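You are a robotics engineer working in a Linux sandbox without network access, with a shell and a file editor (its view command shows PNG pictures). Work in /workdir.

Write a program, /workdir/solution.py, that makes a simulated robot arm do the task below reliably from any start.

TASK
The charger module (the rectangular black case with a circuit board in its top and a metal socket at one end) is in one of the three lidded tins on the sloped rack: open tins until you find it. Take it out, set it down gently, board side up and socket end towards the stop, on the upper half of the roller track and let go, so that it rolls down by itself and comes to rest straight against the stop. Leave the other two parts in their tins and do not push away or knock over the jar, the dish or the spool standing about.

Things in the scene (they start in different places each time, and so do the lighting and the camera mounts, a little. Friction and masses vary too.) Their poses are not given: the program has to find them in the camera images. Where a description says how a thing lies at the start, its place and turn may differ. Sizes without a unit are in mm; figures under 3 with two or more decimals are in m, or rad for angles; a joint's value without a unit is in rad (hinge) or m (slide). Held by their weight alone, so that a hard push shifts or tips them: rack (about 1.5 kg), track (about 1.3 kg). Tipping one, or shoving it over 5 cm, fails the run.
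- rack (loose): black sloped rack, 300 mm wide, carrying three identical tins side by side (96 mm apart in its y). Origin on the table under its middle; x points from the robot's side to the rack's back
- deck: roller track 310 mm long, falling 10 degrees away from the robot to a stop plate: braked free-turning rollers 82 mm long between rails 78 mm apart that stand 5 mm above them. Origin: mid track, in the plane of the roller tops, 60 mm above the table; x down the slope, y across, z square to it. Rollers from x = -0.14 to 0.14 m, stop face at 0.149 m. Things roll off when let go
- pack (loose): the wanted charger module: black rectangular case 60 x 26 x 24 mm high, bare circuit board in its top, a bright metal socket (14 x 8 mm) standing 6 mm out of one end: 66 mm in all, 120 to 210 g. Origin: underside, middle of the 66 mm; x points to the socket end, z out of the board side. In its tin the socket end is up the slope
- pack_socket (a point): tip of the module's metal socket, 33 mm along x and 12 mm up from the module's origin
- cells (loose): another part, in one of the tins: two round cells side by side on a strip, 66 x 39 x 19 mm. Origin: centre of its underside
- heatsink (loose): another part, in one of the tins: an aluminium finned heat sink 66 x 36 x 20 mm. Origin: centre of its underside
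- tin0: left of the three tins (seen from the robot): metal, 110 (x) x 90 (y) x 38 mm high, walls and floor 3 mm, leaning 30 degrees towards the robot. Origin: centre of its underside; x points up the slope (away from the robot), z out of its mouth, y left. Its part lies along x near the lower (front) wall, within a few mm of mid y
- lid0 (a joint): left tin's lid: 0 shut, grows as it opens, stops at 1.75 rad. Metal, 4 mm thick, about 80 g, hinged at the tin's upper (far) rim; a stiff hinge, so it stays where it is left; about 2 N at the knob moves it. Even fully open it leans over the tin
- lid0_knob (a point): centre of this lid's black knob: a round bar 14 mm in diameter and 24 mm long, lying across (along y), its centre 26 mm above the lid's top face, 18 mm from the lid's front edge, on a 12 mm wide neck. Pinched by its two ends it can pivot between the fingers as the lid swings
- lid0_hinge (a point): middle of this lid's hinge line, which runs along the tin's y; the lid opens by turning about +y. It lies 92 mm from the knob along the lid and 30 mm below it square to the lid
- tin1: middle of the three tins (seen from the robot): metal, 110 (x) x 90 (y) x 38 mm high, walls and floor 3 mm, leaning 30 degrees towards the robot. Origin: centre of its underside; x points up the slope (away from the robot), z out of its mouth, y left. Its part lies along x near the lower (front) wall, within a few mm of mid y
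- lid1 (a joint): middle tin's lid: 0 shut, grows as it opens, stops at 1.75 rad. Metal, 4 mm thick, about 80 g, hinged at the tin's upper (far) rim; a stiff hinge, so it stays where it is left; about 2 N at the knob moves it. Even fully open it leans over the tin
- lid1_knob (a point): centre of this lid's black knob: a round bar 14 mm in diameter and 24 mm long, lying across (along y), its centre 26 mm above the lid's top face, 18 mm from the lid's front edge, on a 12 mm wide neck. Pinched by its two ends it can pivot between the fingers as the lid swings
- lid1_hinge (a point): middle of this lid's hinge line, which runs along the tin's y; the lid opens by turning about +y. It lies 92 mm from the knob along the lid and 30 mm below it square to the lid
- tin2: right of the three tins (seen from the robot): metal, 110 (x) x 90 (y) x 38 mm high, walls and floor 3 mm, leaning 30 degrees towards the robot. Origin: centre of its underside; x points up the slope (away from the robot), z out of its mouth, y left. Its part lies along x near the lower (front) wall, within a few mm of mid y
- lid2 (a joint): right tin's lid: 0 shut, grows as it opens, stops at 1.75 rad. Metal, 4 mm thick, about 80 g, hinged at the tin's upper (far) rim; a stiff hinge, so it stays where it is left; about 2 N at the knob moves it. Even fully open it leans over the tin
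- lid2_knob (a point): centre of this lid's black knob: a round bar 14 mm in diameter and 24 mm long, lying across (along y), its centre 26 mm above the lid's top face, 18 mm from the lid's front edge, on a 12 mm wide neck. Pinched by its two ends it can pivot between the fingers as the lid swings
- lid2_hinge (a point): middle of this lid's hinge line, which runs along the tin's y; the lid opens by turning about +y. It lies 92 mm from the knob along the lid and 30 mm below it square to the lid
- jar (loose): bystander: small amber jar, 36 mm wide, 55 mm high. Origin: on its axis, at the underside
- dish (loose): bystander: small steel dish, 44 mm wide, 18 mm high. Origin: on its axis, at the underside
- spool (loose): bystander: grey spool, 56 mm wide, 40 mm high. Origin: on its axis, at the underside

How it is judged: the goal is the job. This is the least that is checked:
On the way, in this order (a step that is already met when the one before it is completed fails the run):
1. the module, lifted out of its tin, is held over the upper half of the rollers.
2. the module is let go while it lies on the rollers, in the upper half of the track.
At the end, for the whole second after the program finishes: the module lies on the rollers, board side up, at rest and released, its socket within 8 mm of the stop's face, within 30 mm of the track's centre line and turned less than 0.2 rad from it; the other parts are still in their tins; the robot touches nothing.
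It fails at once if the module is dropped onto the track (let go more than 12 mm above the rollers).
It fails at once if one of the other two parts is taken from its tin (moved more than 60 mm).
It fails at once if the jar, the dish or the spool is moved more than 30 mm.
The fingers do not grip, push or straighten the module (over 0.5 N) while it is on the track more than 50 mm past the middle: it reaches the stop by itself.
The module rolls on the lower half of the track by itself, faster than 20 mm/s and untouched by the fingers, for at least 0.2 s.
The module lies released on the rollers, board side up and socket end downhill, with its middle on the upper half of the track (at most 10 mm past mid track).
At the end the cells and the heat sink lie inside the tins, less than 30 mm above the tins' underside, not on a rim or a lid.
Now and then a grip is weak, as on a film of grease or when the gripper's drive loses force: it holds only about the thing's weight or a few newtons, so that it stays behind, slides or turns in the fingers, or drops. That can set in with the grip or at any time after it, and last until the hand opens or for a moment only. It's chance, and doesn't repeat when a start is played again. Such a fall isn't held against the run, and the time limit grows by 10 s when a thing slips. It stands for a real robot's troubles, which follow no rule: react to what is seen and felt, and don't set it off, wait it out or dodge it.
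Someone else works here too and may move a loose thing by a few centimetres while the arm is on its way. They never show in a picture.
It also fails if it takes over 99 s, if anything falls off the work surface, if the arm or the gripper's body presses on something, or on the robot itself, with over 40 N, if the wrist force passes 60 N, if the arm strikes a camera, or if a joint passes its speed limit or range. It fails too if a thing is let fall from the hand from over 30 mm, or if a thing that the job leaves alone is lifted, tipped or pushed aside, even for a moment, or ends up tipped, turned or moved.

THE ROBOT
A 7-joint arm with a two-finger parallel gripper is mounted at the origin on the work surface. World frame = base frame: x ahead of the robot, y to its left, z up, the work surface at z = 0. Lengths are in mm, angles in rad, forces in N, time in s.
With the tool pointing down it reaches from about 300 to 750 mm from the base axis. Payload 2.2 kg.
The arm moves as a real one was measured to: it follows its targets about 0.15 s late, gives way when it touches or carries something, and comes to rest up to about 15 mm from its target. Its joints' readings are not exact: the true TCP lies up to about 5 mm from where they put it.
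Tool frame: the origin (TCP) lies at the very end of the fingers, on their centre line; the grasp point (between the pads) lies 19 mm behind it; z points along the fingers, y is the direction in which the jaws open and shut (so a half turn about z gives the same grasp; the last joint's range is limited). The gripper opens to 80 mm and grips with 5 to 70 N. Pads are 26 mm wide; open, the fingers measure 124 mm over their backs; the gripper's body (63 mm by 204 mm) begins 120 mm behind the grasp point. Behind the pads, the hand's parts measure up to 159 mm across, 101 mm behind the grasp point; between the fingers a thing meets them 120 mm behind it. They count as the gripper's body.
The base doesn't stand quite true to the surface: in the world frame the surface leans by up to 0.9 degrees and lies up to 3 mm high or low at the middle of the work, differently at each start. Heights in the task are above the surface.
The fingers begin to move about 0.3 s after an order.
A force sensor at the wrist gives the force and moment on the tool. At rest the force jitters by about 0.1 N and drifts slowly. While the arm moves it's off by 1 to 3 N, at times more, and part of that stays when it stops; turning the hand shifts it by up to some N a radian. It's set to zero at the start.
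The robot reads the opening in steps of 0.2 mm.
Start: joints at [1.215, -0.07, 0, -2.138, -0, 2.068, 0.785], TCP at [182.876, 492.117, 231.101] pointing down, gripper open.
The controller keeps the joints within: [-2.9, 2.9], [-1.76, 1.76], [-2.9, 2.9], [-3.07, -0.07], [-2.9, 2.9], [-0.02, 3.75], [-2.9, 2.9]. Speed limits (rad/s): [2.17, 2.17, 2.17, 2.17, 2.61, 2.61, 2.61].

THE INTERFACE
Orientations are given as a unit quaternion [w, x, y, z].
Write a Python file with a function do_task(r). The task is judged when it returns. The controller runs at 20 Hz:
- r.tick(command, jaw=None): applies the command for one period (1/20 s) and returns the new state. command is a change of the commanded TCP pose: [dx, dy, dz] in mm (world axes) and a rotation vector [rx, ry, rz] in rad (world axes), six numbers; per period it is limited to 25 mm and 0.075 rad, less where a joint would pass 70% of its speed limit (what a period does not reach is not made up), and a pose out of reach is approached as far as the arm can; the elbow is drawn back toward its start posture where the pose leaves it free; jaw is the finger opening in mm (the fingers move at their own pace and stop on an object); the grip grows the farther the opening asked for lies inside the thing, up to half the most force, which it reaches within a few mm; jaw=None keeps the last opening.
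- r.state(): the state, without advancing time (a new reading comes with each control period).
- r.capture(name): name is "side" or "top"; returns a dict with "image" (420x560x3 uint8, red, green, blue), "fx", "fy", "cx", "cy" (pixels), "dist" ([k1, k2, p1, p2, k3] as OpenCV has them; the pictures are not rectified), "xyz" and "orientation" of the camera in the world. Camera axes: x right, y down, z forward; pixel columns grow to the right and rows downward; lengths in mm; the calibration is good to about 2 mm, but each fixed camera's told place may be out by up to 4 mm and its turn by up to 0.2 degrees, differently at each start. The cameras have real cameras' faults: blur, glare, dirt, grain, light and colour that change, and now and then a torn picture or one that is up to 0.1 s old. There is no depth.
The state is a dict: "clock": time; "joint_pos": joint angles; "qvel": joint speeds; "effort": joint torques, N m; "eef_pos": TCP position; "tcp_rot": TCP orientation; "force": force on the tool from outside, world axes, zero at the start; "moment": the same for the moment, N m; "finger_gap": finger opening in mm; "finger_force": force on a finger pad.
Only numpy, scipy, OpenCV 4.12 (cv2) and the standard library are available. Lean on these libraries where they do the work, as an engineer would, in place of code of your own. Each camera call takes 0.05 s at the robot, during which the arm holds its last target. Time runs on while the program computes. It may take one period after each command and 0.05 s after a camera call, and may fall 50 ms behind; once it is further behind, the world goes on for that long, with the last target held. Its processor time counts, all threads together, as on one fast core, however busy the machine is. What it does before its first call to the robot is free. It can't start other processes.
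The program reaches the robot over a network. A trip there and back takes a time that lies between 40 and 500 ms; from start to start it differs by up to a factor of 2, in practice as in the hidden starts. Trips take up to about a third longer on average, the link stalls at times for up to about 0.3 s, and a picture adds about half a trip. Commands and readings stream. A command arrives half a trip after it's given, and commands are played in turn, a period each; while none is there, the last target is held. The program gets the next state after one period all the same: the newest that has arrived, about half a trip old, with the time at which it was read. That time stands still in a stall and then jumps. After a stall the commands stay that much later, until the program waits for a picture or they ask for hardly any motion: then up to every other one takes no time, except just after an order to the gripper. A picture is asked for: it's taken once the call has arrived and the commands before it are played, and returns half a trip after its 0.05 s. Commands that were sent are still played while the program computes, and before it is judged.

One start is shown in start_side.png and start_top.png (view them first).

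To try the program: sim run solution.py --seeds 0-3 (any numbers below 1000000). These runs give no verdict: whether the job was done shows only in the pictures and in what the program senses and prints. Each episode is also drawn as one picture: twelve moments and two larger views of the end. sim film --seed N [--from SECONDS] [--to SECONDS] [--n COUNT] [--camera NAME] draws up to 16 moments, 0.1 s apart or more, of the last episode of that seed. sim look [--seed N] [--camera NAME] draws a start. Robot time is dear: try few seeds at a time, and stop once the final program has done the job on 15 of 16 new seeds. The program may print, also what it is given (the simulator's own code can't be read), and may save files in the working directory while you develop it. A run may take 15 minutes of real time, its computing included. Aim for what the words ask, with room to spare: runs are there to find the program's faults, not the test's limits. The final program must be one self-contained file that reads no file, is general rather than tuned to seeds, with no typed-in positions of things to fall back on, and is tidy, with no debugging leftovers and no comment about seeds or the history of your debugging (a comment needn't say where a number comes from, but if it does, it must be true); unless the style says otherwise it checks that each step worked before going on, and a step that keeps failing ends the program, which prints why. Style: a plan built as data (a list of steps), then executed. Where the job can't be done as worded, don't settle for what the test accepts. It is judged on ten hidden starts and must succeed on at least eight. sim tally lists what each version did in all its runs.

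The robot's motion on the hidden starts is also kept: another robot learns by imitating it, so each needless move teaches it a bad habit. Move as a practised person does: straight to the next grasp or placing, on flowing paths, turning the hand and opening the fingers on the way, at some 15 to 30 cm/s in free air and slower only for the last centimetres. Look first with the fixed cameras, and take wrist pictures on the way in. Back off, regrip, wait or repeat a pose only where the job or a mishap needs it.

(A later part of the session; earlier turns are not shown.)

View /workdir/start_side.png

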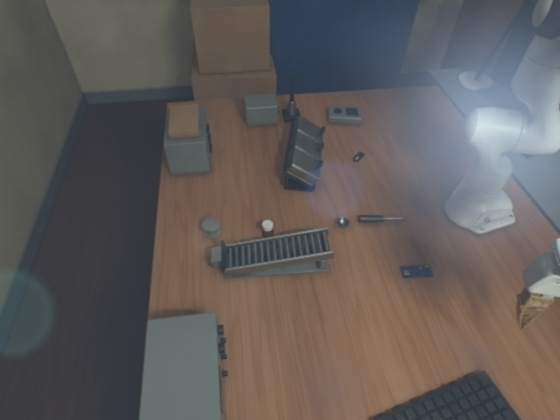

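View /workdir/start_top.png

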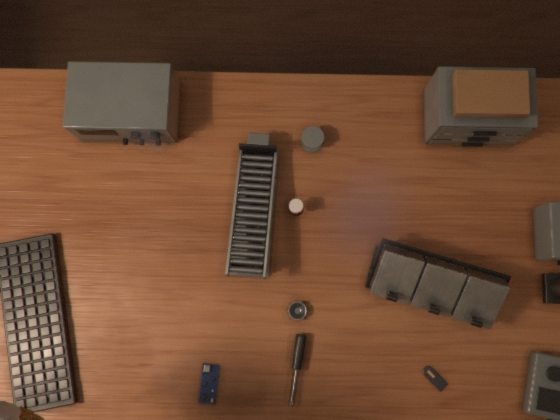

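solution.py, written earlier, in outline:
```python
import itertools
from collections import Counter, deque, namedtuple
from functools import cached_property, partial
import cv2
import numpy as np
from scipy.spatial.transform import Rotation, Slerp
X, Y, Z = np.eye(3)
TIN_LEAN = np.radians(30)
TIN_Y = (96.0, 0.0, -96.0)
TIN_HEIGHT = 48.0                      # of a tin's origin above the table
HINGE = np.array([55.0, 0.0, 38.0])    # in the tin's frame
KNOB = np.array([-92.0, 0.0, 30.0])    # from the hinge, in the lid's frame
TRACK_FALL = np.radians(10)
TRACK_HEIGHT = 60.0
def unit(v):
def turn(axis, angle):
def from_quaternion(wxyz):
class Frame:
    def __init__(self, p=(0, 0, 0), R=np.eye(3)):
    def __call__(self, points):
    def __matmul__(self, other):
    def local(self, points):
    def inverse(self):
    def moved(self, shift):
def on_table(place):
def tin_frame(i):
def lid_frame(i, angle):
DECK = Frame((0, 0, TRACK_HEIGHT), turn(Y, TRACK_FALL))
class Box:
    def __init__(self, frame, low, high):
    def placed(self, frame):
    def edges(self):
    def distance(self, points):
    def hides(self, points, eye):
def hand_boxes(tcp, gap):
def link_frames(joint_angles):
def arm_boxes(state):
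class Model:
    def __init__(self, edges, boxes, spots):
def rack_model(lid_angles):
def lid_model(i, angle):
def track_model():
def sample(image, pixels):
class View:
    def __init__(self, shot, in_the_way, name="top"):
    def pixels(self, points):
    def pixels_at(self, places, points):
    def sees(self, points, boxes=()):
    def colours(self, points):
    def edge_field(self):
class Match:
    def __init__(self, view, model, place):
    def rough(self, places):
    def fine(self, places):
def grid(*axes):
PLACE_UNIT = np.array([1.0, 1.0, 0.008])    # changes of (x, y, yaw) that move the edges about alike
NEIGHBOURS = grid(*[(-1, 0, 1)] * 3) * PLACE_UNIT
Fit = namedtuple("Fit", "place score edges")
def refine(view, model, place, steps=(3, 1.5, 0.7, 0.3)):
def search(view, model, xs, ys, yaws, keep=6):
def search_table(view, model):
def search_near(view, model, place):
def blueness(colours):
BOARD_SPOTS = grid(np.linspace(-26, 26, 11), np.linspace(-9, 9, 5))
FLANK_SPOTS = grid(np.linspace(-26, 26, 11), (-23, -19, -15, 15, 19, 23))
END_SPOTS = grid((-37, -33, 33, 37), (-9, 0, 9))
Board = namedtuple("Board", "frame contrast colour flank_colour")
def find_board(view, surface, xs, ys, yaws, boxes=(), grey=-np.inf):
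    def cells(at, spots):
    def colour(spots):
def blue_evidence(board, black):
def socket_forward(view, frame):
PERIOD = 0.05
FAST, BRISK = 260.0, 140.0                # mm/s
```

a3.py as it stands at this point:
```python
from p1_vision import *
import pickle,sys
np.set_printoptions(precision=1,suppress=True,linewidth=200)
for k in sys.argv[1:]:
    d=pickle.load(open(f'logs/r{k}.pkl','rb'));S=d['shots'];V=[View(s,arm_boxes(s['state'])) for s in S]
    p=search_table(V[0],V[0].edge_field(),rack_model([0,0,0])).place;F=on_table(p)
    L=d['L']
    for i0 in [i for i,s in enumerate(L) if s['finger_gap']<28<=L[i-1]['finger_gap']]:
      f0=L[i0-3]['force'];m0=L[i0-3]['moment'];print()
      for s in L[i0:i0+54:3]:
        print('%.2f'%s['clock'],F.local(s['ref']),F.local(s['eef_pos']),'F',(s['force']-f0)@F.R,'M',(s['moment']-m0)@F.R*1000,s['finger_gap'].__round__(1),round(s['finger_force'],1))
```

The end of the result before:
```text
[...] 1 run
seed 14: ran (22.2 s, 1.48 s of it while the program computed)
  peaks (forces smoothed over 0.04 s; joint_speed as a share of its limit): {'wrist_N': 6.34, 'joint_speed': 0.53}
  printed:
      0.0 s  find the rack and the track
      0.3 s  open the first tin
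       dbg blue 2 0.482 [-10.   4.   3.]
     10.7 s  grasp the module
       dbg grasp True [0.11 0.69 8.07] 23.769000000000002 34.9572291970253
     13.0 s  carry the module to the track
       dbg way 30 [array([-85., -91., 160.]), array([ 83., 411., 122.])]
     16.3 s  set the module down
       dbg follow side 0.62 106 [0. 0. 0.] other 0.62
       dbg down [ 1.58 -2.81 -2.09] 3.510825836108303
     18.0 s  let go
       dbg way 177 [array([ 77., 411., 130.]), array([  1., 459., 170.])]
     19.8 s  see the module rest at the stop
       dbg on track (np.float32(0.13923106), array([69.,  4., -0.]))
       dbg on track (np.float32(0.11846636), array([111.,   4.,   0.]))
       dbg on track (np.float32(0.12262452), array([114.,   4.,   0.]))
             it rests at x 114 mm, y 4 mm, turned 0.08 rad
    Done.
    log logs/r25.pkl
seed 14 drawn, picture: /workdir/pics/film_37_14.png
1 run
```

```bash
cd /workdir; sim run ex.py --seeds 22-33 > out2.txt; grep -E "^seed .*ran|peaks|dbg (down|follow side)|rests|Done|Giving|log |^             [a-z]" out2.txt
```

View /workdir/pics/film_36_17.png

```text
seed 22: ran (21.74 s, 1.41 s of it while the program computed)
  peaks (forces smoothed over 0.04 s; joint_speed as a share of its limit): {'wrist_N': 8.69, 'joint_speed': 0.55}
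       dbg follow side 0.65 105 [0.  0.3 0. ] other 0.65
       dbg down [ 3.02 -4.09 -1.11] 4.448926032088821
             it rests at x 114 mm, y 2 mm, turned -0.00 rad
    Done.
    log logs/r26.pkl
seed 23: ran (25.62 s, 1.52 s of it while the program computed)
  peaks (forces smoothed over 0.04 s; joint_speed as a share of its limit): {'wrist_N': 8.75, 'joint_speed': 0.57}; upsets: ['track was moved 27 mm at 19.3 s']
       dbg follow side 0.52 120 [21.  17.3 -0. ] other 0.52
       dbg down [1.56 0.1  3.89] 5.25891442253793
             it rests at x 114 mm, y 2 mm, turned -0.00 rad
    Done.
    log logs/r28.pkl
seed 24: ran (21.64 s, 1.4 s of it while the program computed)
  peaks (forces smoothed over 0.04 s; joint_speed as a share of its limit): {'wrist_N': 4.16, 'joint_speed': 0.5}; upsets: ['track was moved 35 mm at 15.3 s']
       dbg follow side 0.64 102 [-31.8 -14.2   0. ] other 0.64
       dbg down [-0.3  -0.51  5.54] 4.21164016104998
             it rests at x 114 mm, y 4 mm, turned -0.00 rad
    Done.
    log logs/r27.pkl
seed 25: ran (28.93 s, 1.55 s of it while the program computed)
  peaks (forces smoothed over 0.04 s; joint_speed as a share of its limit): {'wrist_N': 3.72, 'joint_speed': 0.57}
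             the module slipped out of the fingers
       dbg follow side 0.54 117 [ 0.   0.3 -0. ] other 0.54
       dbg down [1.2  0.01 3.87] 5.040731459138876
             it rests at x 114 mm, y 4 mm, turned 0.00 rad
    Done.
    log logs/r29.pkl
seed 26: ran (24.94 s, 1.48 s of it while the program computed)
  peaks (forces smoothed over 0.04 s; joint_speed as a share of its limit): {'wrist_N': 6.98, 'joint_speed': 0.54}
       dbg follow side 0.50 120 [0.3 0.  0. ] other 0.50
       dbg down [2.82 4.1  2.89] 4.580678241915002
             it rests at x 111 mm, y 8 mm, turned 0.00 rad
    Done.
    log logs/r31.pkl
seed 27: ran (21.27 s, 1.48 s of it while the program computed)
  peaks (forces smoothed over 0.04 s; joint_speed as a share of its limit): {'wrist_N': 10.27, 'joint_speed': 0.66}; upsets: ['track was moved 32 mm at 3.2 s']
       dbg follow side 0.59 113 [0.3 0.  0. ] other 0.59
       dbg down [ 3.11 -3.24  1.47] 6.261024997998084
             it rests at x 114 mm, y 4 mm, turned 0.00 rad
    Done.
    log logs/r30.pkl
seed 28: ran (30.8 s, 1.53 s of it while the program computed)
  peaks (forces smoothed over 0.04 s; joint_speed as a share of its limit): {'wrist_N': 5.02, 'joint_speed': 0.71}
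       dbg follow side 0.59 115 [ 0.3  0.7 -0. ] other 0.59
       dbg down [ 0.62 -0.43  4.69] 3.1397278542499776
             it rests at x 111 mm, y 8 mm, turned 0.00 rad
    Done.
    log logs/r32.pkl
seed 29: ran (31.33 s, 1.55 s of it while the program computed)
  peaks (forces smoothed over 0.04 s; joint_speed as a share of its limit): {'wrist_N': 6.47, 'joint_speed': 0.56}
       dbg follow side 0.53 120 [0.  0.3 0. ] other 0.53
       dbg down [ 2.31 -0.8   6.65] 5.42076143865742
             it rests at x 111 mm, y 10 mm, turned 0.00 rad
    Done.
    log logs/r33.pkl
seed 30: ran (19.82 s, 1.45 s of it while the program computed)
  peaks (forces smoothed over 0.04 s; joint_speed as a share of its limit): {'wrist_N': 5.34, 'joint_speed': 0.51}
       dbg follow side 0.54 118 [ 0.   0.4 -0. ] other 0.54
       dbg down [2.14 2.88 3.82] 5.0520469696132375
             it rests at x 114 mm, y 4 mm, turned 0.00 rad
    Done.
    log logs/r34.pkl
seed 31: ran (22.06 s, 1.38 s of it while the program computed)
  peaks (forces smoothed over 0.04 s; joint_speed as a share of its limit): {'wrist_N': 4.59, 'joint_speed': 0.58}; upsets: ['track was moved 18 mm at 16.0 s']
       dbg follow side 0.58 112 [ 0. 18. -0.] other 0.58
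       dbg down [-0.49  0.53 -1.09] 6.24919876577865
             it rests at x 114 mm, y 2 mm, turned 0.00 rad
    Done.
    log logs/r35.pkl
seed 32: ran (33.97 s, 1.74 s of it while the program computed)
  peaks (forces smoothed over 0.04 s; joint_speed as a share of its limit): {'wrist_N': 12.71, 'joint_speed': 0.66}
       dbg follow side 0.65 113 [-0.3  0.  -0. ] other 0.65
       dbg down [1.1  0.03 1.07] 5.378783261142797
             it rests at x 111 mm, y 10 mm, turned 0.08 rad
    Done.
    log logs/r36.pkl
seed 33: ran (32.49 s, 1.72 s of it while the program computed)
  peaks (forces smoothed over 0.04 s; joint_speed as a share of its limit): {'wrist_N': 7.43, 'joint_speed': 0.53}; upsets: ['track was moved 18 mm at 26.3 s']
       dbg follow side 0.53 115 [18.  3. -0.] other 0.53
       dbg down [ 1.58 -0.97 -0.44] 1.9760118217284999
             it rests at x 114 mm, y 4 mm, turned -0.00 rad
    Done.
    log logs/r37.pkl
```

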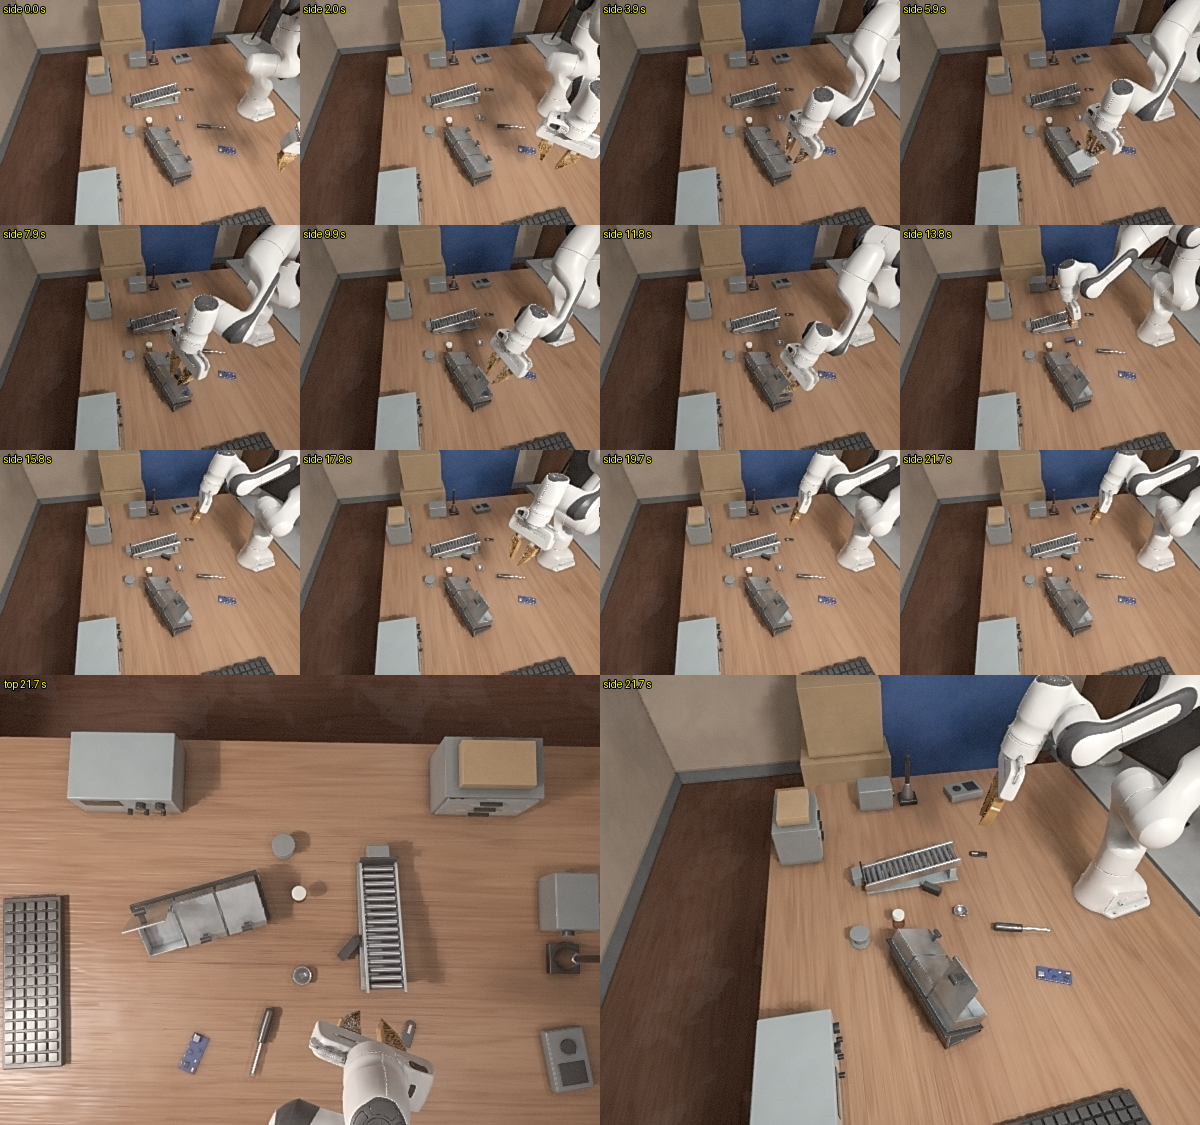

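```bash
cd /workdir; sed -n '/^seed 25: ran/,/log /p;/^seed 32: ran/,/log /p' out2.txt; python3 - <<'E'
from solution import *
import pickle
np.set_printoptions(precision=1,suppress=True,linewidth=200)
for k in list(range(12,20))+list(range(26,38)):
    L=pickle.load(open(f'logs/r{k}.pkl','rb'))['L'];f=np.array([s['force'] for s in L]);n=np.linalg.norm(f,axis=1);i=n.argmax()
    qv=np.abs([s['qvel'] for s in L])/np.array([2.17]*4+[2.61]*3);j=np.unravel_index(qv.argmax(),qv.shape);q=np.array([s['joint_pos'] for s in L])
    c=[s['finger_force'] for s in L if 'carry' in s['tag'] or 'set_down' in s['tag']]
    free=[(round(s['clock'],1),s['tag'].split('/')[-2],round(s['finger_force'],1)) for s in L if s['finger_force']>0 and s['finger_gap']>36]
    p=np.array([s['eef_pos'] for s in L]);t=np.array([s['clock'] for s in L]);v=np.linalg.norm(p[4:]-p[:-4],axis=1)/np.maximum(t[4:]-t[:-4],.1)
    print(k,'F',n[i].round(1),L[i]['tag'],'| qv',qv.max().round(2),j[1]+1,L[j[0]]['tag'],'| q4 %.2f..%.2f q6 %.2f q7 %.2f'%(q[:,3].min(),q[:,3].max(),q[:,5].max(),q[:,6].max()),'mingrip',round(min(c),1),'vmax',v.max().round(),free[:4])
L=pickle.load(open(f'logs/r29.pkl','rb'))['L']
i=[i for i,s in enumerate(L) if 'carry' in s['tag']][0]
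for s in L[i-6:i+24]: print(s['tag'],round(s['clock'],2),s['eef_pos'],s['force'],round(s['finger_gap'],1),round(s['finger_force'],1))
E
```

```text
seed 25: ran (28.93 s, 1.55 s of it while the program computed)
  peaks (forces smoothed over 0.04 s; joint_speed as a share of its limit): {'wrist_N': 3.72, 'joint_speed': 0.57}
  printed:
      0.0 s  find the rack and the track
       dbg rack Fit(place=array([617.  , 130.5 ,   0.12]), score=0.5829375931692811, edges=135) [1.5  2.6  0.01] 0.42
       dbg track Fit(place=array([ 618.1 , -117.2 ,    0.12]), score=0.7067902959147551, edges=124) [ 1.5  -0.3   0.01] 0.58
      0.3 s  open the first tin
       dbg follow top 0.61 112 [ 0.3  0.3 -0. ] other 0.61
       dbg knob [ 0.09 -1.38 -1.66] 22.401 5.1641833037137985
       dbg follow top 0.56 151 [-1.5   0.4   0.01] other 0.56
       dbg lid 1.4211864406779662 1.7311864406779662 1.6311864406779657
      9.1 s  look into the first tin
       dbg blue 0 0.003 [-22.   8.   3.]
      9.1 s  open the second tin
       dbg knob [-1.17  0.18 -0.67] 22.401 5.083623602986336
       dbg follow top 0.53 172 [-0.4   0.4  -0.01] other 0.53
       dbg lid 1.4211864406779662 1.7311864406779662 1.6661864406779656
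     15.2 s  look into the second tin
       dbg blue 1 0.295 [-22.  -3.   3.]
       dbg follow top 0.71 124 [0. 0. 0.] other 0.71
     15.2 s  grasp the module
       dbg hold [ 0.99  0.   -0.14] -85
       dbg grasp True [-1.57  0.2   7.96] 23.769000000000002 34.98678356409073
     17.6 s  carry the module to the track
       dbg way 23 [array([-44.,  -3., 130.]), array([-101., -199.,  130.]), array([-101., -247.,  122.])]
             the module slipped out of the fingers
     18.1 s  find the module again
       dbg follow top 0.53 174 [0.3 0.3 0. ] other 0.53
       dbg blue 1 0.318 [-22.  -3.   3.]
     19.4 s  grasp the module
       dbg hold [ 0.99  0.   -0.14] -85
       dbg grasp True [-2.32  0.06  4.12] 23.256000000000004 34.99724395573139
     21.7 s  carry the module to the track
       dbg way 23 [array([-43.,  -3., 130.]), array([-102., -248.,  118.])]
     23.7 s  set the module down
       dbg follow side 0.54 117 [ 0.   0.3 -0. ] other 0.54
       dbg down [1.2  0.01 3.87] 5.040731459138876
     25.0 s  let go
       dbg way 99 [array([-115., -247.,  130.]), array([-196., -247.,  172.])]
     26.9 s  see the module rest at the stop
       dbg on track (np.float32(0.22036597), array([114.,   4.,  -0.]))
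       dbg on track (np.float32(0.21723053), array([114.,   4.,  -0.]))
             it rests at x 114 mm, y 4 mm, turned 0.00 rad
    Done.
    log logs/r29.pkl
seed 32: ran (33.97 s, 1.74 s of it while the program computed)
  peaks (forces smoothed over 0.04 s; joint_speed as a share of its limit): {'wrist_N': 12.71, 'joint_speed': 0.66}
  printed:
      0.0 s  find the rack and the track
       dbg rack Fit(place=array([510.1 , -97.7 ,   0.31]), score=0.5685328627413616, edges=136) [ 0.3  -5.7   0.01] 0.41
       dbg track Fit(place=array([669.2 , 156.  ,   0.07]), score=0.6303159990514969, edges=124) [ 2.6  -5.7  -0.01] 0.66
      0.3 s  open the first tin
       dbg follow top 0.46 128 [ 0.  0. -0.] other 0.46
       dbg knob [-3.06 -4.31 -1.51] 22.401 5.5423682648688555
       dbg follow top 0.53 158 [ 0.    2.6  -0.01] other 0.53
       dbg lid 1.45 1.76 1.6599999999999995
     10.2 s  look into the first tin
       dbg blue 2 0.026 [-22.   9.   3.]
     10.2 s  open the second tin
       dbg knob [-1.34 -2.35 -0.9 ] 22.401 5.223559811711311
       dbg follow top 0.44 174 [-0.1  0.3 -0. ] other 0.44
       dbg lid 1.4211864406779662 1.7311864406779662 1.6661864406779656
     16.3 s  look into the second tin
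       dbg blue 1 0.002 [-22.  10.   3.]
     16.3 s  open the third tin
       dbg knob [1.04 1.89 0.11] 22.401 5.214402156416327
       dbg follow top 0.47 184 [-2.2  0.7  0. ] other 0.47
       dbg lid 1.4211864406779662 1.7311864406779662 1.6311864406779657
     22.4 s  look into the third tin
       dbg blue 0 0.291 [-22.  -1.   3.]
       dbg follow top 0.65 124 [0.3 0.  0. ] other 0.65
     22.4 s  grasp the module
       dbg hold [ 0.99  0.   -0.14] -85
       dbg grasp True [-4.49 -1.98  7.72] 23.94 23.790779449045658
     24.7 s  carry the module to the track
       dbg way 19 [array([-46.,  93., 250.]), array([-46., 190., 250.]), array([154., 214., 122.])]
     27.5 s  set the module down
       dbg follow side 0.65 113 [-0.3  0.  -0. ] other 0.65
       dbg down [1.1  0.03 1.07] 5.378783261142797
     29.8 s  let go
       dbg way 65 [array([148., 215., 130.]), array([ 62., 235., 173.])]
     31.7 s  see the module rest at the stop
       dbg on track (np.float32(0.19399099), array([111.,  10.,  -0.]))
       dbg on track (np.float32(0.18276544), array([111.,  10.,  -0.]))
             it rests at x 111 mm, y 10 mm, turned 0.08 rad
    Done.
    log logs/r36.pkl
12 F 11.2 let_go/open/wait | qv 0.55 4 do_task/open_tin/move | q4 -2.52..-1.88 q6 3.02 q7 1.45 mingrip 35.0 vmax 273.0 []
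13 F 5.7 let_go/open/wait | qv 0.53 4 let_go/leave_track/move | q4 -2.64..-1.56 q6 2.61 q7 1.40 mingrip 35.0 vmax 289.0 [(12.7, 'grasp', 0.0), (12.7, 'grasp', 0.1), (12.8, 'grasp', 0.3), (12.8, 'grasp', 0.2)]
14 F 9.9 let_go/open/wait | qv 0.52 4 let_go/leave_track/move | q4 -2.59..-1.71 q6 2.72 q7 2.43 mingrip 35.0 vmax 270.0 []
15 F 6.4 let_go/open/wait | qv 0.56 4 let_go/leave_track/move | q4 -2.80..-1.63 q6 2.88 q7 0.91 mingrip 34.9 vmax 300.0 [(24.6, 'grasp', 0.1), (24.6, 'grasp', 0.0)]
16 F 9.6 do_task/set_down/move | qv 0.52 4 do_task/carry/move | q4 -2.99..-1.64 q6 3.00 q7 1.07 mingrip 35.0 vmax 292.0 [(12.1, 'grasp', 0.3), (12.2, 'grasp', 2.6), (12.2, 'grasp', 0.3), (12.3, 'grasp', 0.0)]
17 F 9.7 do_task/set_down/move | qv 0.53 4 do_task/open_tin/move | q4 -2.72..-1.47 q6 2.95 q7 1.20 mingrip 35.0 vmax 298.0 [(18.6, 'grasp', 0.3), (18.6, 'grasp', 1.0), (18.7, 'grasp', 0.7), (18.7, 'grasp', 0.7)]
18 F 6.4 do_task/open_tin/move | qv 0.56 4 let_go/leave_track/move | q4 -2.91..-1.77 q6 3.07 q7 1.09 mingrip 35.0 vmax 296.0 [(25.2, 'grasp', 0.0), (25.2, 'grasp', 0.0)]
19 F 7.3 let_go/open/wait | qv 0.55 4 do_task/open_tin/move | q4 -2.62..-1.58 q6 3.08 q7 1.58 mingrip 35.0 vmax 265.0 []
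26 F 8.6 let_go/open/wait | qv 0.55 4 let_go/leave_track/move | q4 -2.71..-1.60 q6 2.69 q7 1.09 mingrip 35.0 vmax 293.0 []
27 F 7.6 do_task/set_down/move | qv 0.5 4 let_go/leave_track/move | q4 -2.77..-1.55 q6 2.74 q7 1.67 mingrip 35.0 vmax 289.0 [(6.4, 'pinch_knob', 0.0)]
28 F 10.5 let_go/open/wait | qv 0.57 4 do_task/open_tin/move | q4 -2.46..-1.52 q6 3.00 q7 1.49 mingrip 35.0 vmax 272.0 []
29 F 7.5 do_task/set_down/move | qv 0.57 4 do_task/open_tin/move | q4 -2.58..-1.77 q6 3.08 q7 1.29 mingrip 0.0 vmax 289.0 []
30 F 12.6 let_go/open/wait | qv 0.66 5 do_task/grasp/move | q4 -2.81..-1.93 q6 3.09 q7 1.20 mingrip 35.0 vmax 420.0 []
31 F 7.3 let_go/open/wait | qv 0.55 4 let_go/leave_track/move | q4 -2.59..-1.84 q6 3.01 q7 1.71 mingrip 35.0 vmax 271.0 []
32 F 7.6 do_task/set_down/move | qv 0.71 4 do_task/carry/move | q4 -2.93..-1.46 q6 3.16 q7 1.73 mingrip 19.1 vmax 331.0 []
33 F 8.7 let_go/open/wait | qv 0.56 7 do_task/carry/move | q4 -2.79..-1.76 q6 2.86 q7 2.39 mingrip 35.0 vmax 296.0 []
34 F 6.6 do_task/set_down/move | qv 0.51 4 let_go/leave_track/move | q4 -2.43..-1.57 q6 2.83 q7 1.99 mingrip 35.0 vmax 284.0 []
35 F 6.1 open_tin/swing_lid/move | qv 0.58 4 do_task/carry/move | q4 -2.79..-1.75 q6 2.77 q7 1.53 mingrip 35.0 vmax 297.0 []
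36 F 14.3 let_go/open/wait | qv 0.66 2 do_task/carry/move | q4 -2.96..-1.44 q6 3.08 q7 1.01 mingrip 35.0 vmax 308.0 []
37 F 7.3 do_task/carry/move | qv 0.54 4 let_go/leave_track/move | q4 -2.96..-1.79 q6 3.04 q7 1.77 mingrip 35.0 vmax 321.0 [(24.6, 'squeeze', 0.0), (24.6, 'squeeze', 1.9), (24.7, 'squeeze', 0.9), (24.7, 'squeeze', 1.0)]
grasp/squeeze/wait 17.3 [590.8 125.8  45.8] [0.1 0.7 0.1] 41.9 0.0
grasp/squeeze/wait 17.35 [590.7 125.7  45.7] [-0.1  0.8  0.5] 39.2 0.0
grasp/squeeze/wait 17.4 [590.8 125.6  45.7] [-0.2  0.7  0.4] 35.1 0.0
grasp/squeeze/wait 17.46 [590.8 125.4  45.7] [-0.3  1.   0.1] 29.6 0.0
grasp/squeeze/wait 17.5 [590.8 125.3  45.7] [-0.   0.2  1.1] 25.5 3.5
grasp/squeeze/wait 17.55 [590.8 125.2  45.7] [-0.2  0.6  0.4] 23.8 35.0
do_task/carry/move 17.6 [590.8 125.2  45.7] [-0.1  0.7  0.2] 23.8 35.0
do_task/carry/move 17.65 [590.8 125.2  45.7] [0.1 0.7 0.1] 23.8 35.0
do_task/carry/move 17.7 [590.8 125.2  45.7] [-0.1  0.7  0.1] 23.6 19.4
do_task/carry/move 17.73 [590.8 125.2  45.7] [-0.1  0.8  0.3] 25.0 8.0
do_task/carry/move 17.8 [590.8 125.2  45.7] [0.1 0.6 0.4] 25.5 4.3
do_task/carry/move 17.85 [590.7 125.2  45.9] [ 0.4  1.4 -0.3] 25.5 4.2
do_task/carry/move 17.9 [590.1 124.9  46.8] [-0.   1.4 -0.6] 25.5 4.1
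do_task/carry/move 17.95 [589.1 124.7  48.7] [-0.   0.3 -0.8] 25.3 4.1
do_task/carry/move 18.0 [587.6 124.6  51.7] [-0.   1.  -0.6] 25.0 4.1
do_task/carry/move 18.05 [585.9 124.4  55.8] [ 0.4 -0.  -1. ] 23.9 4.1
do_task/carry/move 18.1 [584.  124.   60.6] [-0.7  0.5  0.8] 18.0 0.0
do_task/find_again/move 18.15 [582.1 124.   66.1] [-0.4  0.1 -0.5] 14.0 0.0
do_task/find_again/move 18.2 [580.1 123.9  71.8] [ 0.1  1.  -0.3] 12.7 0.0
do_task/find_again/move 18.25 [578.3 123.9  77.6] [-0.   1.4 -0.2] 12.3 0.0
do_task/find_again/move 18.31 [576.3 123.9  84.7] [ 0.2 -0.1  2.6] 12.1 0.0
do_task/find_again/move 18.35 [575.3 123.7  87.7] [-0.5  0.5  4. ] 12.0 0.0
do_task/find_again/move 18.4 [573.6 123.3  86. ] [0.6 0.4 3.2] 12.0 0.0
do_task/find_again/move 18.45 [571.1 122.5  80.2] [-1.   0.5 -0.2] 12.0 0.0
do_task/find_again/move 18.51 [570.2 122.2  73.6] [-0.5  1.1 -0.7] 12.0 0.0
do_task/find_again/move 18.55 [570.5 122.3  70.4] [-0.   0.4 -1.5] 13.7 0.0
do_task/find_again/move 18.6 [570.2 122.4  69. ] [-0.6 -0.3 -1.7] 17.4 0.0
do_task/find_again/move 18.65 [569.8 122.7  71. ] [ 0.2  0.  -3.2] 22.1 0.0
do_task/find_again/move 18.7 [569.8 123.3  77.5] [-0.  -0.2 -3.4] 26.8 0.0
do_task/find_again/move 18.75 [568.2 123.   87.5] [-0.  -0.1 -1.4] 31.8 0.0
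```

```bash
cd /workdir; python3 - <<'E'
from solution import *
import pickle
np.set_printoptions(precision=1,suppress=True,linewidth=200)
for k in (30,32):
    L=pickle.load(open(f'logs/r{k}.pkl','rb'))['L']
    qv=np.abs([s['qvel'] for s in L])/np.array([2.17]*4+[2.61]*3);j=qv.max(1).argmax();print()
    for s in L[j-16:j+12]: print(s['tag'][-14:],round(s['clock'],2),s['ref'],s['cmd'],s['eef_pos'],s['qvel'],round(s['finger_gap'],1),round(s['finger_force'],1))
E
sed -n '/^seed 27: ran/,/log /p;/^seed 28: ran/,/log /p' out2.txt | grep -E "seed|way|rack F|track F| s  "
```

```text

/open_tin/move 10.33 [ 483.3 -238.5  170.5] [ 486.  -244.3  174.7] [ 503.  -235.   205.4] [-0.  -0.2 -0.1 -1.   0.4  1.1 -0.5] 46.0 0.0
/open_tin/move 10.38 [ 482.3 -238.4  168.8] [ 483.3 -246.4  173. ] [ 497.3 -234.   194.8] [ 0.  -0.1 -0.1 -0.9  0.5  1.1 -0.5] 46.0 0.0
/open_tin/move 10.43 [ 482.  -238.3  168.1] [ 480.9 -248.   171.3] [ 492.4 -233.9  185.2] [-0.  -0.1 -0.1 -0.8  0.5  1.  -0.5] 46.0 0.0
/open_tin/move 10.48 [ 481.9 -238.3  168. ] [ 480.4 -248.   169.7] [ 488.4 -234.6  177.4] [-0.  -0.  -0.  -0.6  0.4  0.8 -0.4] 46.0 0.0
ask/grasp/move 10.98 [ 482.  -238.3  167.9] [ 482.4 -244.4  163.9] [ 481.1 -243.   167.4] [-0.  0.  0.  0. -0.  0.  0.] 46.0 0.0
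ask/grasp/move 11.03 [ 482.4 -238.4  167.3] [ 488.9 -243.2  159.2] [ 481.1 -243.   167.5] [-0.  0.  0. -0. -0.  0.  0.] 46.0 0.0
ask/grasp/move 11.08 [ 483.3 -238.4  165.9] [ 497.2 -244.5  154.6] [ 481.1 -243.   167.4] [-0. -0.  0.  0. -0.  0.  0.] 46.0 0.0
ask/grasp/move 11.12 [ 485.  -238.6  163.1] [ 503.3 -243.8  148.4] [ 481.1 -242.9  167.4] [-0.  0.  0.  0. -0.  0. -0.] 46.0 0.0
ask/grasp/move 11.18 [ 487.6 -238.8  158.9] [ 508.6 -244.6  141.5] [ 481.2 -242.   166.4] [ 0.   0.1  0.   0.  -0.  -0.   0. ] 46.0 0.0
ask/grasp/move 11.23 [ 491.3 -239.2  153.2] [ 514.2 -245.6  134.8] [ 481.5 -240.6  164. ] [ 0.   0.2  0.   0.   0.2  0.1 -0.1] 46.0 0.0
ask/grasp/move 11.28 [ 495.7 -239.5  146.2] [ 519.8 -246.5  128.2] [ 483.2 -239.3  161.1] [ 0.1  0.3  0.   0.   0.4  0.3 -0.4] 46.0 0.0
ask/grasp/move 11.33 [ 500.6 -240.   138.3] [ 524.5 -247.2  121.3] [ 487.8 -237.7  155.8] [ 0.2  0.4  0.   0.   0.7  0.4 -0.6] 45.3 0.0
ask/grasp/move 11.38 [ 505.9 -240.5  130. ] [ 528.7 -248.3  114.4] [ 492.8 -236.8  149.7] [ 0.2  0.5  0.   0.1  0.9  0.6 -0.8] 43.3 0.0
ask/grasp/move 11.43 [ 511.2 -240.9  121.6] [ 533.2 -249.6  107.9] [ 497.4 -236.5  143.8] [ 0.2  0.6  0.   0.1  1.2  0.6 -0.9] 42.6 0.0
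ask/grasp/move 11.48 [ 516.2 -241.4  113.5] [ 538.1 -251.   102.3] [ 504.  -236.7  134.8] [ 0.2  0.6  0.1  0.1  1.5  0.7 -1.2] 42.1 0.0
ask/grasp/move 11.53 [ 521.  -241.8  105.9] [ 541.2 -251.5   97.3] [ 508.6 -237.2  128.1] [ 0.1  0.6  0.1  0.1  1.6  0.7 -1.3] 42.1 0.0
ask/grasp/move 11.58 [ 525.2 -242.2   99.2] [ 543.7 -251.2   93. ] [ 514.5 -238.2  118.7] [ 0.   0.6  0.2  0.2  1.7  0.6 -1.4] 42.1 0.0
ask/grasp/move 11.63 [ 528.7 -242.6   93.4] [ 545.6 -250.8   88.9] [ 519.3 -239.3  111.3] [-0.   0.6  0.3  0.3  1.7  0.5 -1.4] 42.1 0.0
ask/grasp/move 11.68 [ 531.6 -242.9   88.6] [ 546.8 -250.6   84.7] [ 523.2 -240.   105.7] [-0.   0.6  0.3  0.3  1.5  0.5 -1.3] 42.1 0.0
ask/grasp/move 11.73 [ 534.  -243.2   84.6] [ 547.6 -251.1   80.1] [ 528.6 -240.6   98.8] [-0.   0.5  0.3  0.3  1.3  0.4 -1. ] 42.1 0.0
ask/grasp/move 11.78 [ 536.  -243.5   81.2] [ 547.9 -252.7   75.3] [ 532.7 -240.4   93.7] [-0.1  0.4  0.3  0.3  0.9  0.3 -0.8] 42.1 0.0
ask/grasp/move 11.83 [ 537.8 -243.8   78.1] [ 548.6 -254.6   70.7] [ 536.  -239.9   89. ] [-0.1  0.4  0.3  0.2  0.6  0.2 -0.5] 42.1 0.0
ask/grasp/move 11.88 [ 539.5 -244.    75. ] [ 549.5 -256.2   67. ] [ 538.6 -239.7   84.9] [-0.1  0.3  0.2  0.2  0.4  0.2 -0.4] 42.1 0.0
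ask/grasp/move 11.93 [ 541.3 -244.3   72. ] [ 551.  -256.8   63.8] [ 540.2 -239.9   80.9] [-0.1  0.3  0.2  0.2  0.3  0.1 -0.3] 42.1 0.0
ask/grasp/move 11.98 [ 543.  -244.5   69. ] [ 552.7 -256.2   60.6] [ 541. -241.   77.] [-0.2  0.3  0.2  0.2  0.2  0.1 -0.3] 42.1 0.0
ask/grasp/move 12.03 [ 544.7 -244.8   65.9] [ 554.6 -255.2   57.5] [ 541.4 -242.8   73.2] [-0.2  0.2  0.2  0.2  0.2  0.1 -0.3] 42.1 0.0
ask/grasp/move 12.08 [ 546.4 -245.    62.9] [ 556.7 -254.9   54.6] [ 541.7 -245.    69.5] [-0.2  0.2  0.2  0.2  0.2  0.  -0.3] 42.1 0.0
ask/grasp/move 12.13 [ 548.2 -245.3   59.9] [ 558.7 -256.1   52.4] [ 542.3 -246.8   66.1] [-0.2  0.2  0.2  0.2  0.2 -0.  -0.3] 42.1 0.0

ask/carry/move 24.37 [422.2 -39.7 130. ] [421.  -10.4 130.2] [430.9  30.3 116.7] [ 0.3 -0.3 -0.7  0.1  0.4 -0.7 -0.8] 23.8 35.0
ask/carry/move 24.42 [422.5 -52.7 130. ] [420.  -24.8 132. ] [428.7  21.9 119. ] [ 0.2 -0.2 -0.7  0.2  0.4 -0.8 -0.9] 23.8 35.0
ask/carry/move 24.47 [422.8 -65.7 130. ] [419.4 -40.6 133.4] [426.9  12.2 121.5] [ 0.1 -0.2 -0.7  0.3  0.3 -0.9 -0.9] 23.8 35.0
ask/carry/move 24.52 [423.  -78.7 130. ] [419.4 -57.8 134.2] [425.3   1.1 124.1] [ 0.1 -0.1 -0.7  0.4  0.3 -0.9 -1. ] 23.8 35.0
ask/carry/move 24.57 [423.4 -91.6 130. ] [421.2 -76.6 133.3] [423.9 -11.5 126.8] [ 0.  -0.  -0.6  0.5  0.3 -1.  -1. ] 23.8 35.0
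ask/carry/move 24.62 [ 424.3 -104.2  130. ] [426.  -97.3 130. ] [422.3 -24.9 129.9] [ 0.   0.  -0.7  0.6  0.3 -1.1 -1. ] 23.8 35.0
ask/carry/move 24.67 [ 426.1 -116.   129.9] [ 433.4 -113.6  125.5] [420.5 -38.8 133.5] [-0.   0.1 -0.7  0.7  0.3 -1.1 -1.1] 23.8 35.0
ask/carry/move 24.72 [ 429.5 -126.5  129.8] [ 442.4 -125.8  121.8] [418.9 -53.4 137.1] [-0.   0.2 -0.7  0.8  0.3 -1.1 -1.1] 23.8 35.0
ask/carry/move 24.77 [ 435.  -135.4  129.5] [ 452.5 -135.4  118.8] [418.1 -69.2 140.1] [-0.   0.5 -0.7  0.9  0.3 -1.1 -1.1] 23.8 35.0
ask/carry/move 24.82 [ 442.7 -142.6  129.2] [ 463.5 -143.5  116.6] [419.  -86.3 142. ] [-0.   0.8 -0.6  1.1  0.3 -0.9 -1.1] 23.8 35.0
ask/carry/move 24.87 [ 452.3 -148.3  128.8] [ 475.2 -150.8  115.2] [ 422.5 -103.3  142.6] [-0.   1.  -0.5  1.2  0.4 -0.8 -1. ] 23.8 35.0
ask/carry/move 24.92 [ 463.5 -152.7  128.3] [ 487.5 -157.5  114.7] [ 428.8 -118.7  141.7] [-0.   1.3 -0.3  1.3  0.4 -0.7 -0.8] 23.8 35.0
ask/carry/move 24.97 [ 475.6 -156.5  127.8] [ 499.7 -163.5  114.9] [ 437.8 -131.4  139.5] [-0.   1.4 -0.1  1.3  0.5 -0.6 -0.6] 23.8 35.0
ask/carry/move 25.02 [ 488.  -159.9  127.3] [ 512.  -168.7  115.6] [ 449.1 -141.   136.5] [-0.   1.5  0.   1.4  0.5 -0.6 -0.5] 23.8 35.0
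ask/carry/move 25.07 [ 500.6 -163.3  126.7] [ 524.7 -173.   116.2] [ 462.  -148.4  133. ] [-0.   1.5  0.1  1.5  0.5 -0.7 -0.4] 23.8 35.0
ask/carry/move 25.12 [ 513.1 -166.6  126.2] [ 537.9 -176.   117.1] [ 475.5 -154.4  129.4] [-0.   1.5  0.1  1.5  0.4 -0.7 -0.4] 23.8 35.0
ask/carry/move 25.17 [ 525.7 -170.   125.7] [ 550.8 -179.2  118. ] [ 489.1 -159.5  126. ] [-0.1  1.4  0.1  1.6  0.4 -0.8 -0.4] 23.8 35.0
ask/carry/move 25.22 [ 538.2 -173.4  125.1] [ 563.4 -181.9  119. ] [ 502.5 -164.1  123.3] [-0.2  1.3  0.1  1.5  0.4 -0.8 -0.3] 23.8 35.0
ask/carry/move 25.27 [ 550.7 -176.8  124.6] [ 575.6 -184.1  120.4] [ 515.3 -168.5  121.4] [-0.2  1.2  0.1  1.5  0.3 -0.8 -0.3] 23.8 35.0
ask/carry/move 25.32 [ 562.8 -180.   124.1] [ 586.5 -184.8  122.7] [ 527.7 -172.5  120.5] [-0.2  1.1  0.1  1.5  0.3 -0.8 -0.3] 23.9 19.1
ask/carry/move 25.37 [ 574.1 -183.1  123.6] [ 592.6 -184.1  125. ] [ 539.4 -176.   120.3] [-0.3  1.   0.1  1.5  0.3 -0.9 -0.2] 22.9 35.6
ask/carry/move 25.42 [ 583.9 -185.7  123.2] [ 596.1 -182.8  127. ] [ 550.6 -179.   120.9] [-0.3  0.9  0.1  1.5  0.3 -0.9 -0.2] 22.7 35.0
ask/carry/move 25.47 [ 591.7 -187.8  122.8] [ 597.8 -181.3  128.2] [ 561.1 -181.3  122. ] [-0.3  0.9  0.1  1.4  0.3 -0.9 -0.2] 22.7 35.0
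ask/carry/move 25.52 [ 597.3 -189.3  122.6] [ 598.7 -180.2  128.4] [ 570.9 -182.8  123.5] [-0.3  0.8  0.2  1.3  0.2 -0.8 -0.1] 22.7 35.0
ask/carry/move 25.57 [ 600.7 -190.2  122.5] [ 599.4 -179.9  127.5] [ 579.  -183.3  124.7] [-0.3  0.6  0.2  1.1  0.1 -0.7 -0.1] 22.7 35.0
ask/carry/move 25.62 [ 602.5 -190.7  122.4] [ 600.3 -181.5  126.2] [ 584.9 -182.8  125.2] [-0.3  0.5  0.2  0.8  0.1 -0.5 -0. ] 22.7 35.0
ask/carry/move 25.67 [ 603.1 -190.9  122.4] [ 603.1 -186.5  124. ] [ 588.6 -181.8  125.1] [-0.2  0.3  0.2  0.5  0.  -0.3 -0. ] 22.7 35.0
ask/carry/move 25.72 [ 603.2 -190.9  122.4] [ 604.3 -191.4  123.2] [ 590.6 -180.9  124.8] [-0.2  0.1  0.2  0.3  0.  -0.2  0. ] 22.7 35.0
seed 27: ran (21.27 s, 1.48 s of it while the program computed)
      0.0 s  find the rack and the track
       dbg rack Fit(place=array([ 593.8 , -158.7 ,   -0.16]), score=0.5681341816952177, edges=131) [-5.3   8.7  -0.01] 0.46
       dbg track Fit(place=array([597.2 ,  92.  ,  -0.12]), score=0.6525190602765583, edges=124) [-6.7   3.8  -0.01] 0.59
      0.3 s  open the first tin
     10.8 s  look into the first tin
     10.8 s  grasp the module
     13.1 s  carry the module to the track
       dbg way 30 [array([-85., -92., 130.]), array([-141.,  260.,  122.])]
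     15.6 s  set the module down
     17.2 s  let go
       dbg way 118 [array([-144.,  256.,  130.]), array([-235.,  258.,  173.])]
     18.9 s  see the module rest at the stop
seed 28: ran (30.8 s, 1.53 s of it while the program computed)
      0.0 s  find the rack and the track
       dbg rack Fit(place=array([502.5 , 164.3 ,   0.02]), score=0.5362940975923925, edges=135) [ 1.9 -0.8 -0. ] 0.39
       dbg track Fit(place=array([ 677.2 , -176.7 ,    0.18]), score=0.6741823726005862, edges=124) [ 0.3  -1.9  -0.01] 0.6
      0.3 s  open the first tin
      8.7 s  look into the first tin
      8.7 s  open the second tin
     14.7 s  look into the second tin
     14.7 s  open the third tin
     20.8 s  look into the third tin
     20.8 s  grasp the module
     23.1 s  carry the module to the track
       dbg way 39 [array([-85., -92., 130.]), array([ -85., -300.,  130.]), array([  93., -352.,  122.])]
     25.7 s  set the module down
     27.1 s  let go
       dbg way 85 [array([  86., -353.,  133.]), array([  -0., -366.,  178.])]
     28.8 s  see the module rest at the stop
```

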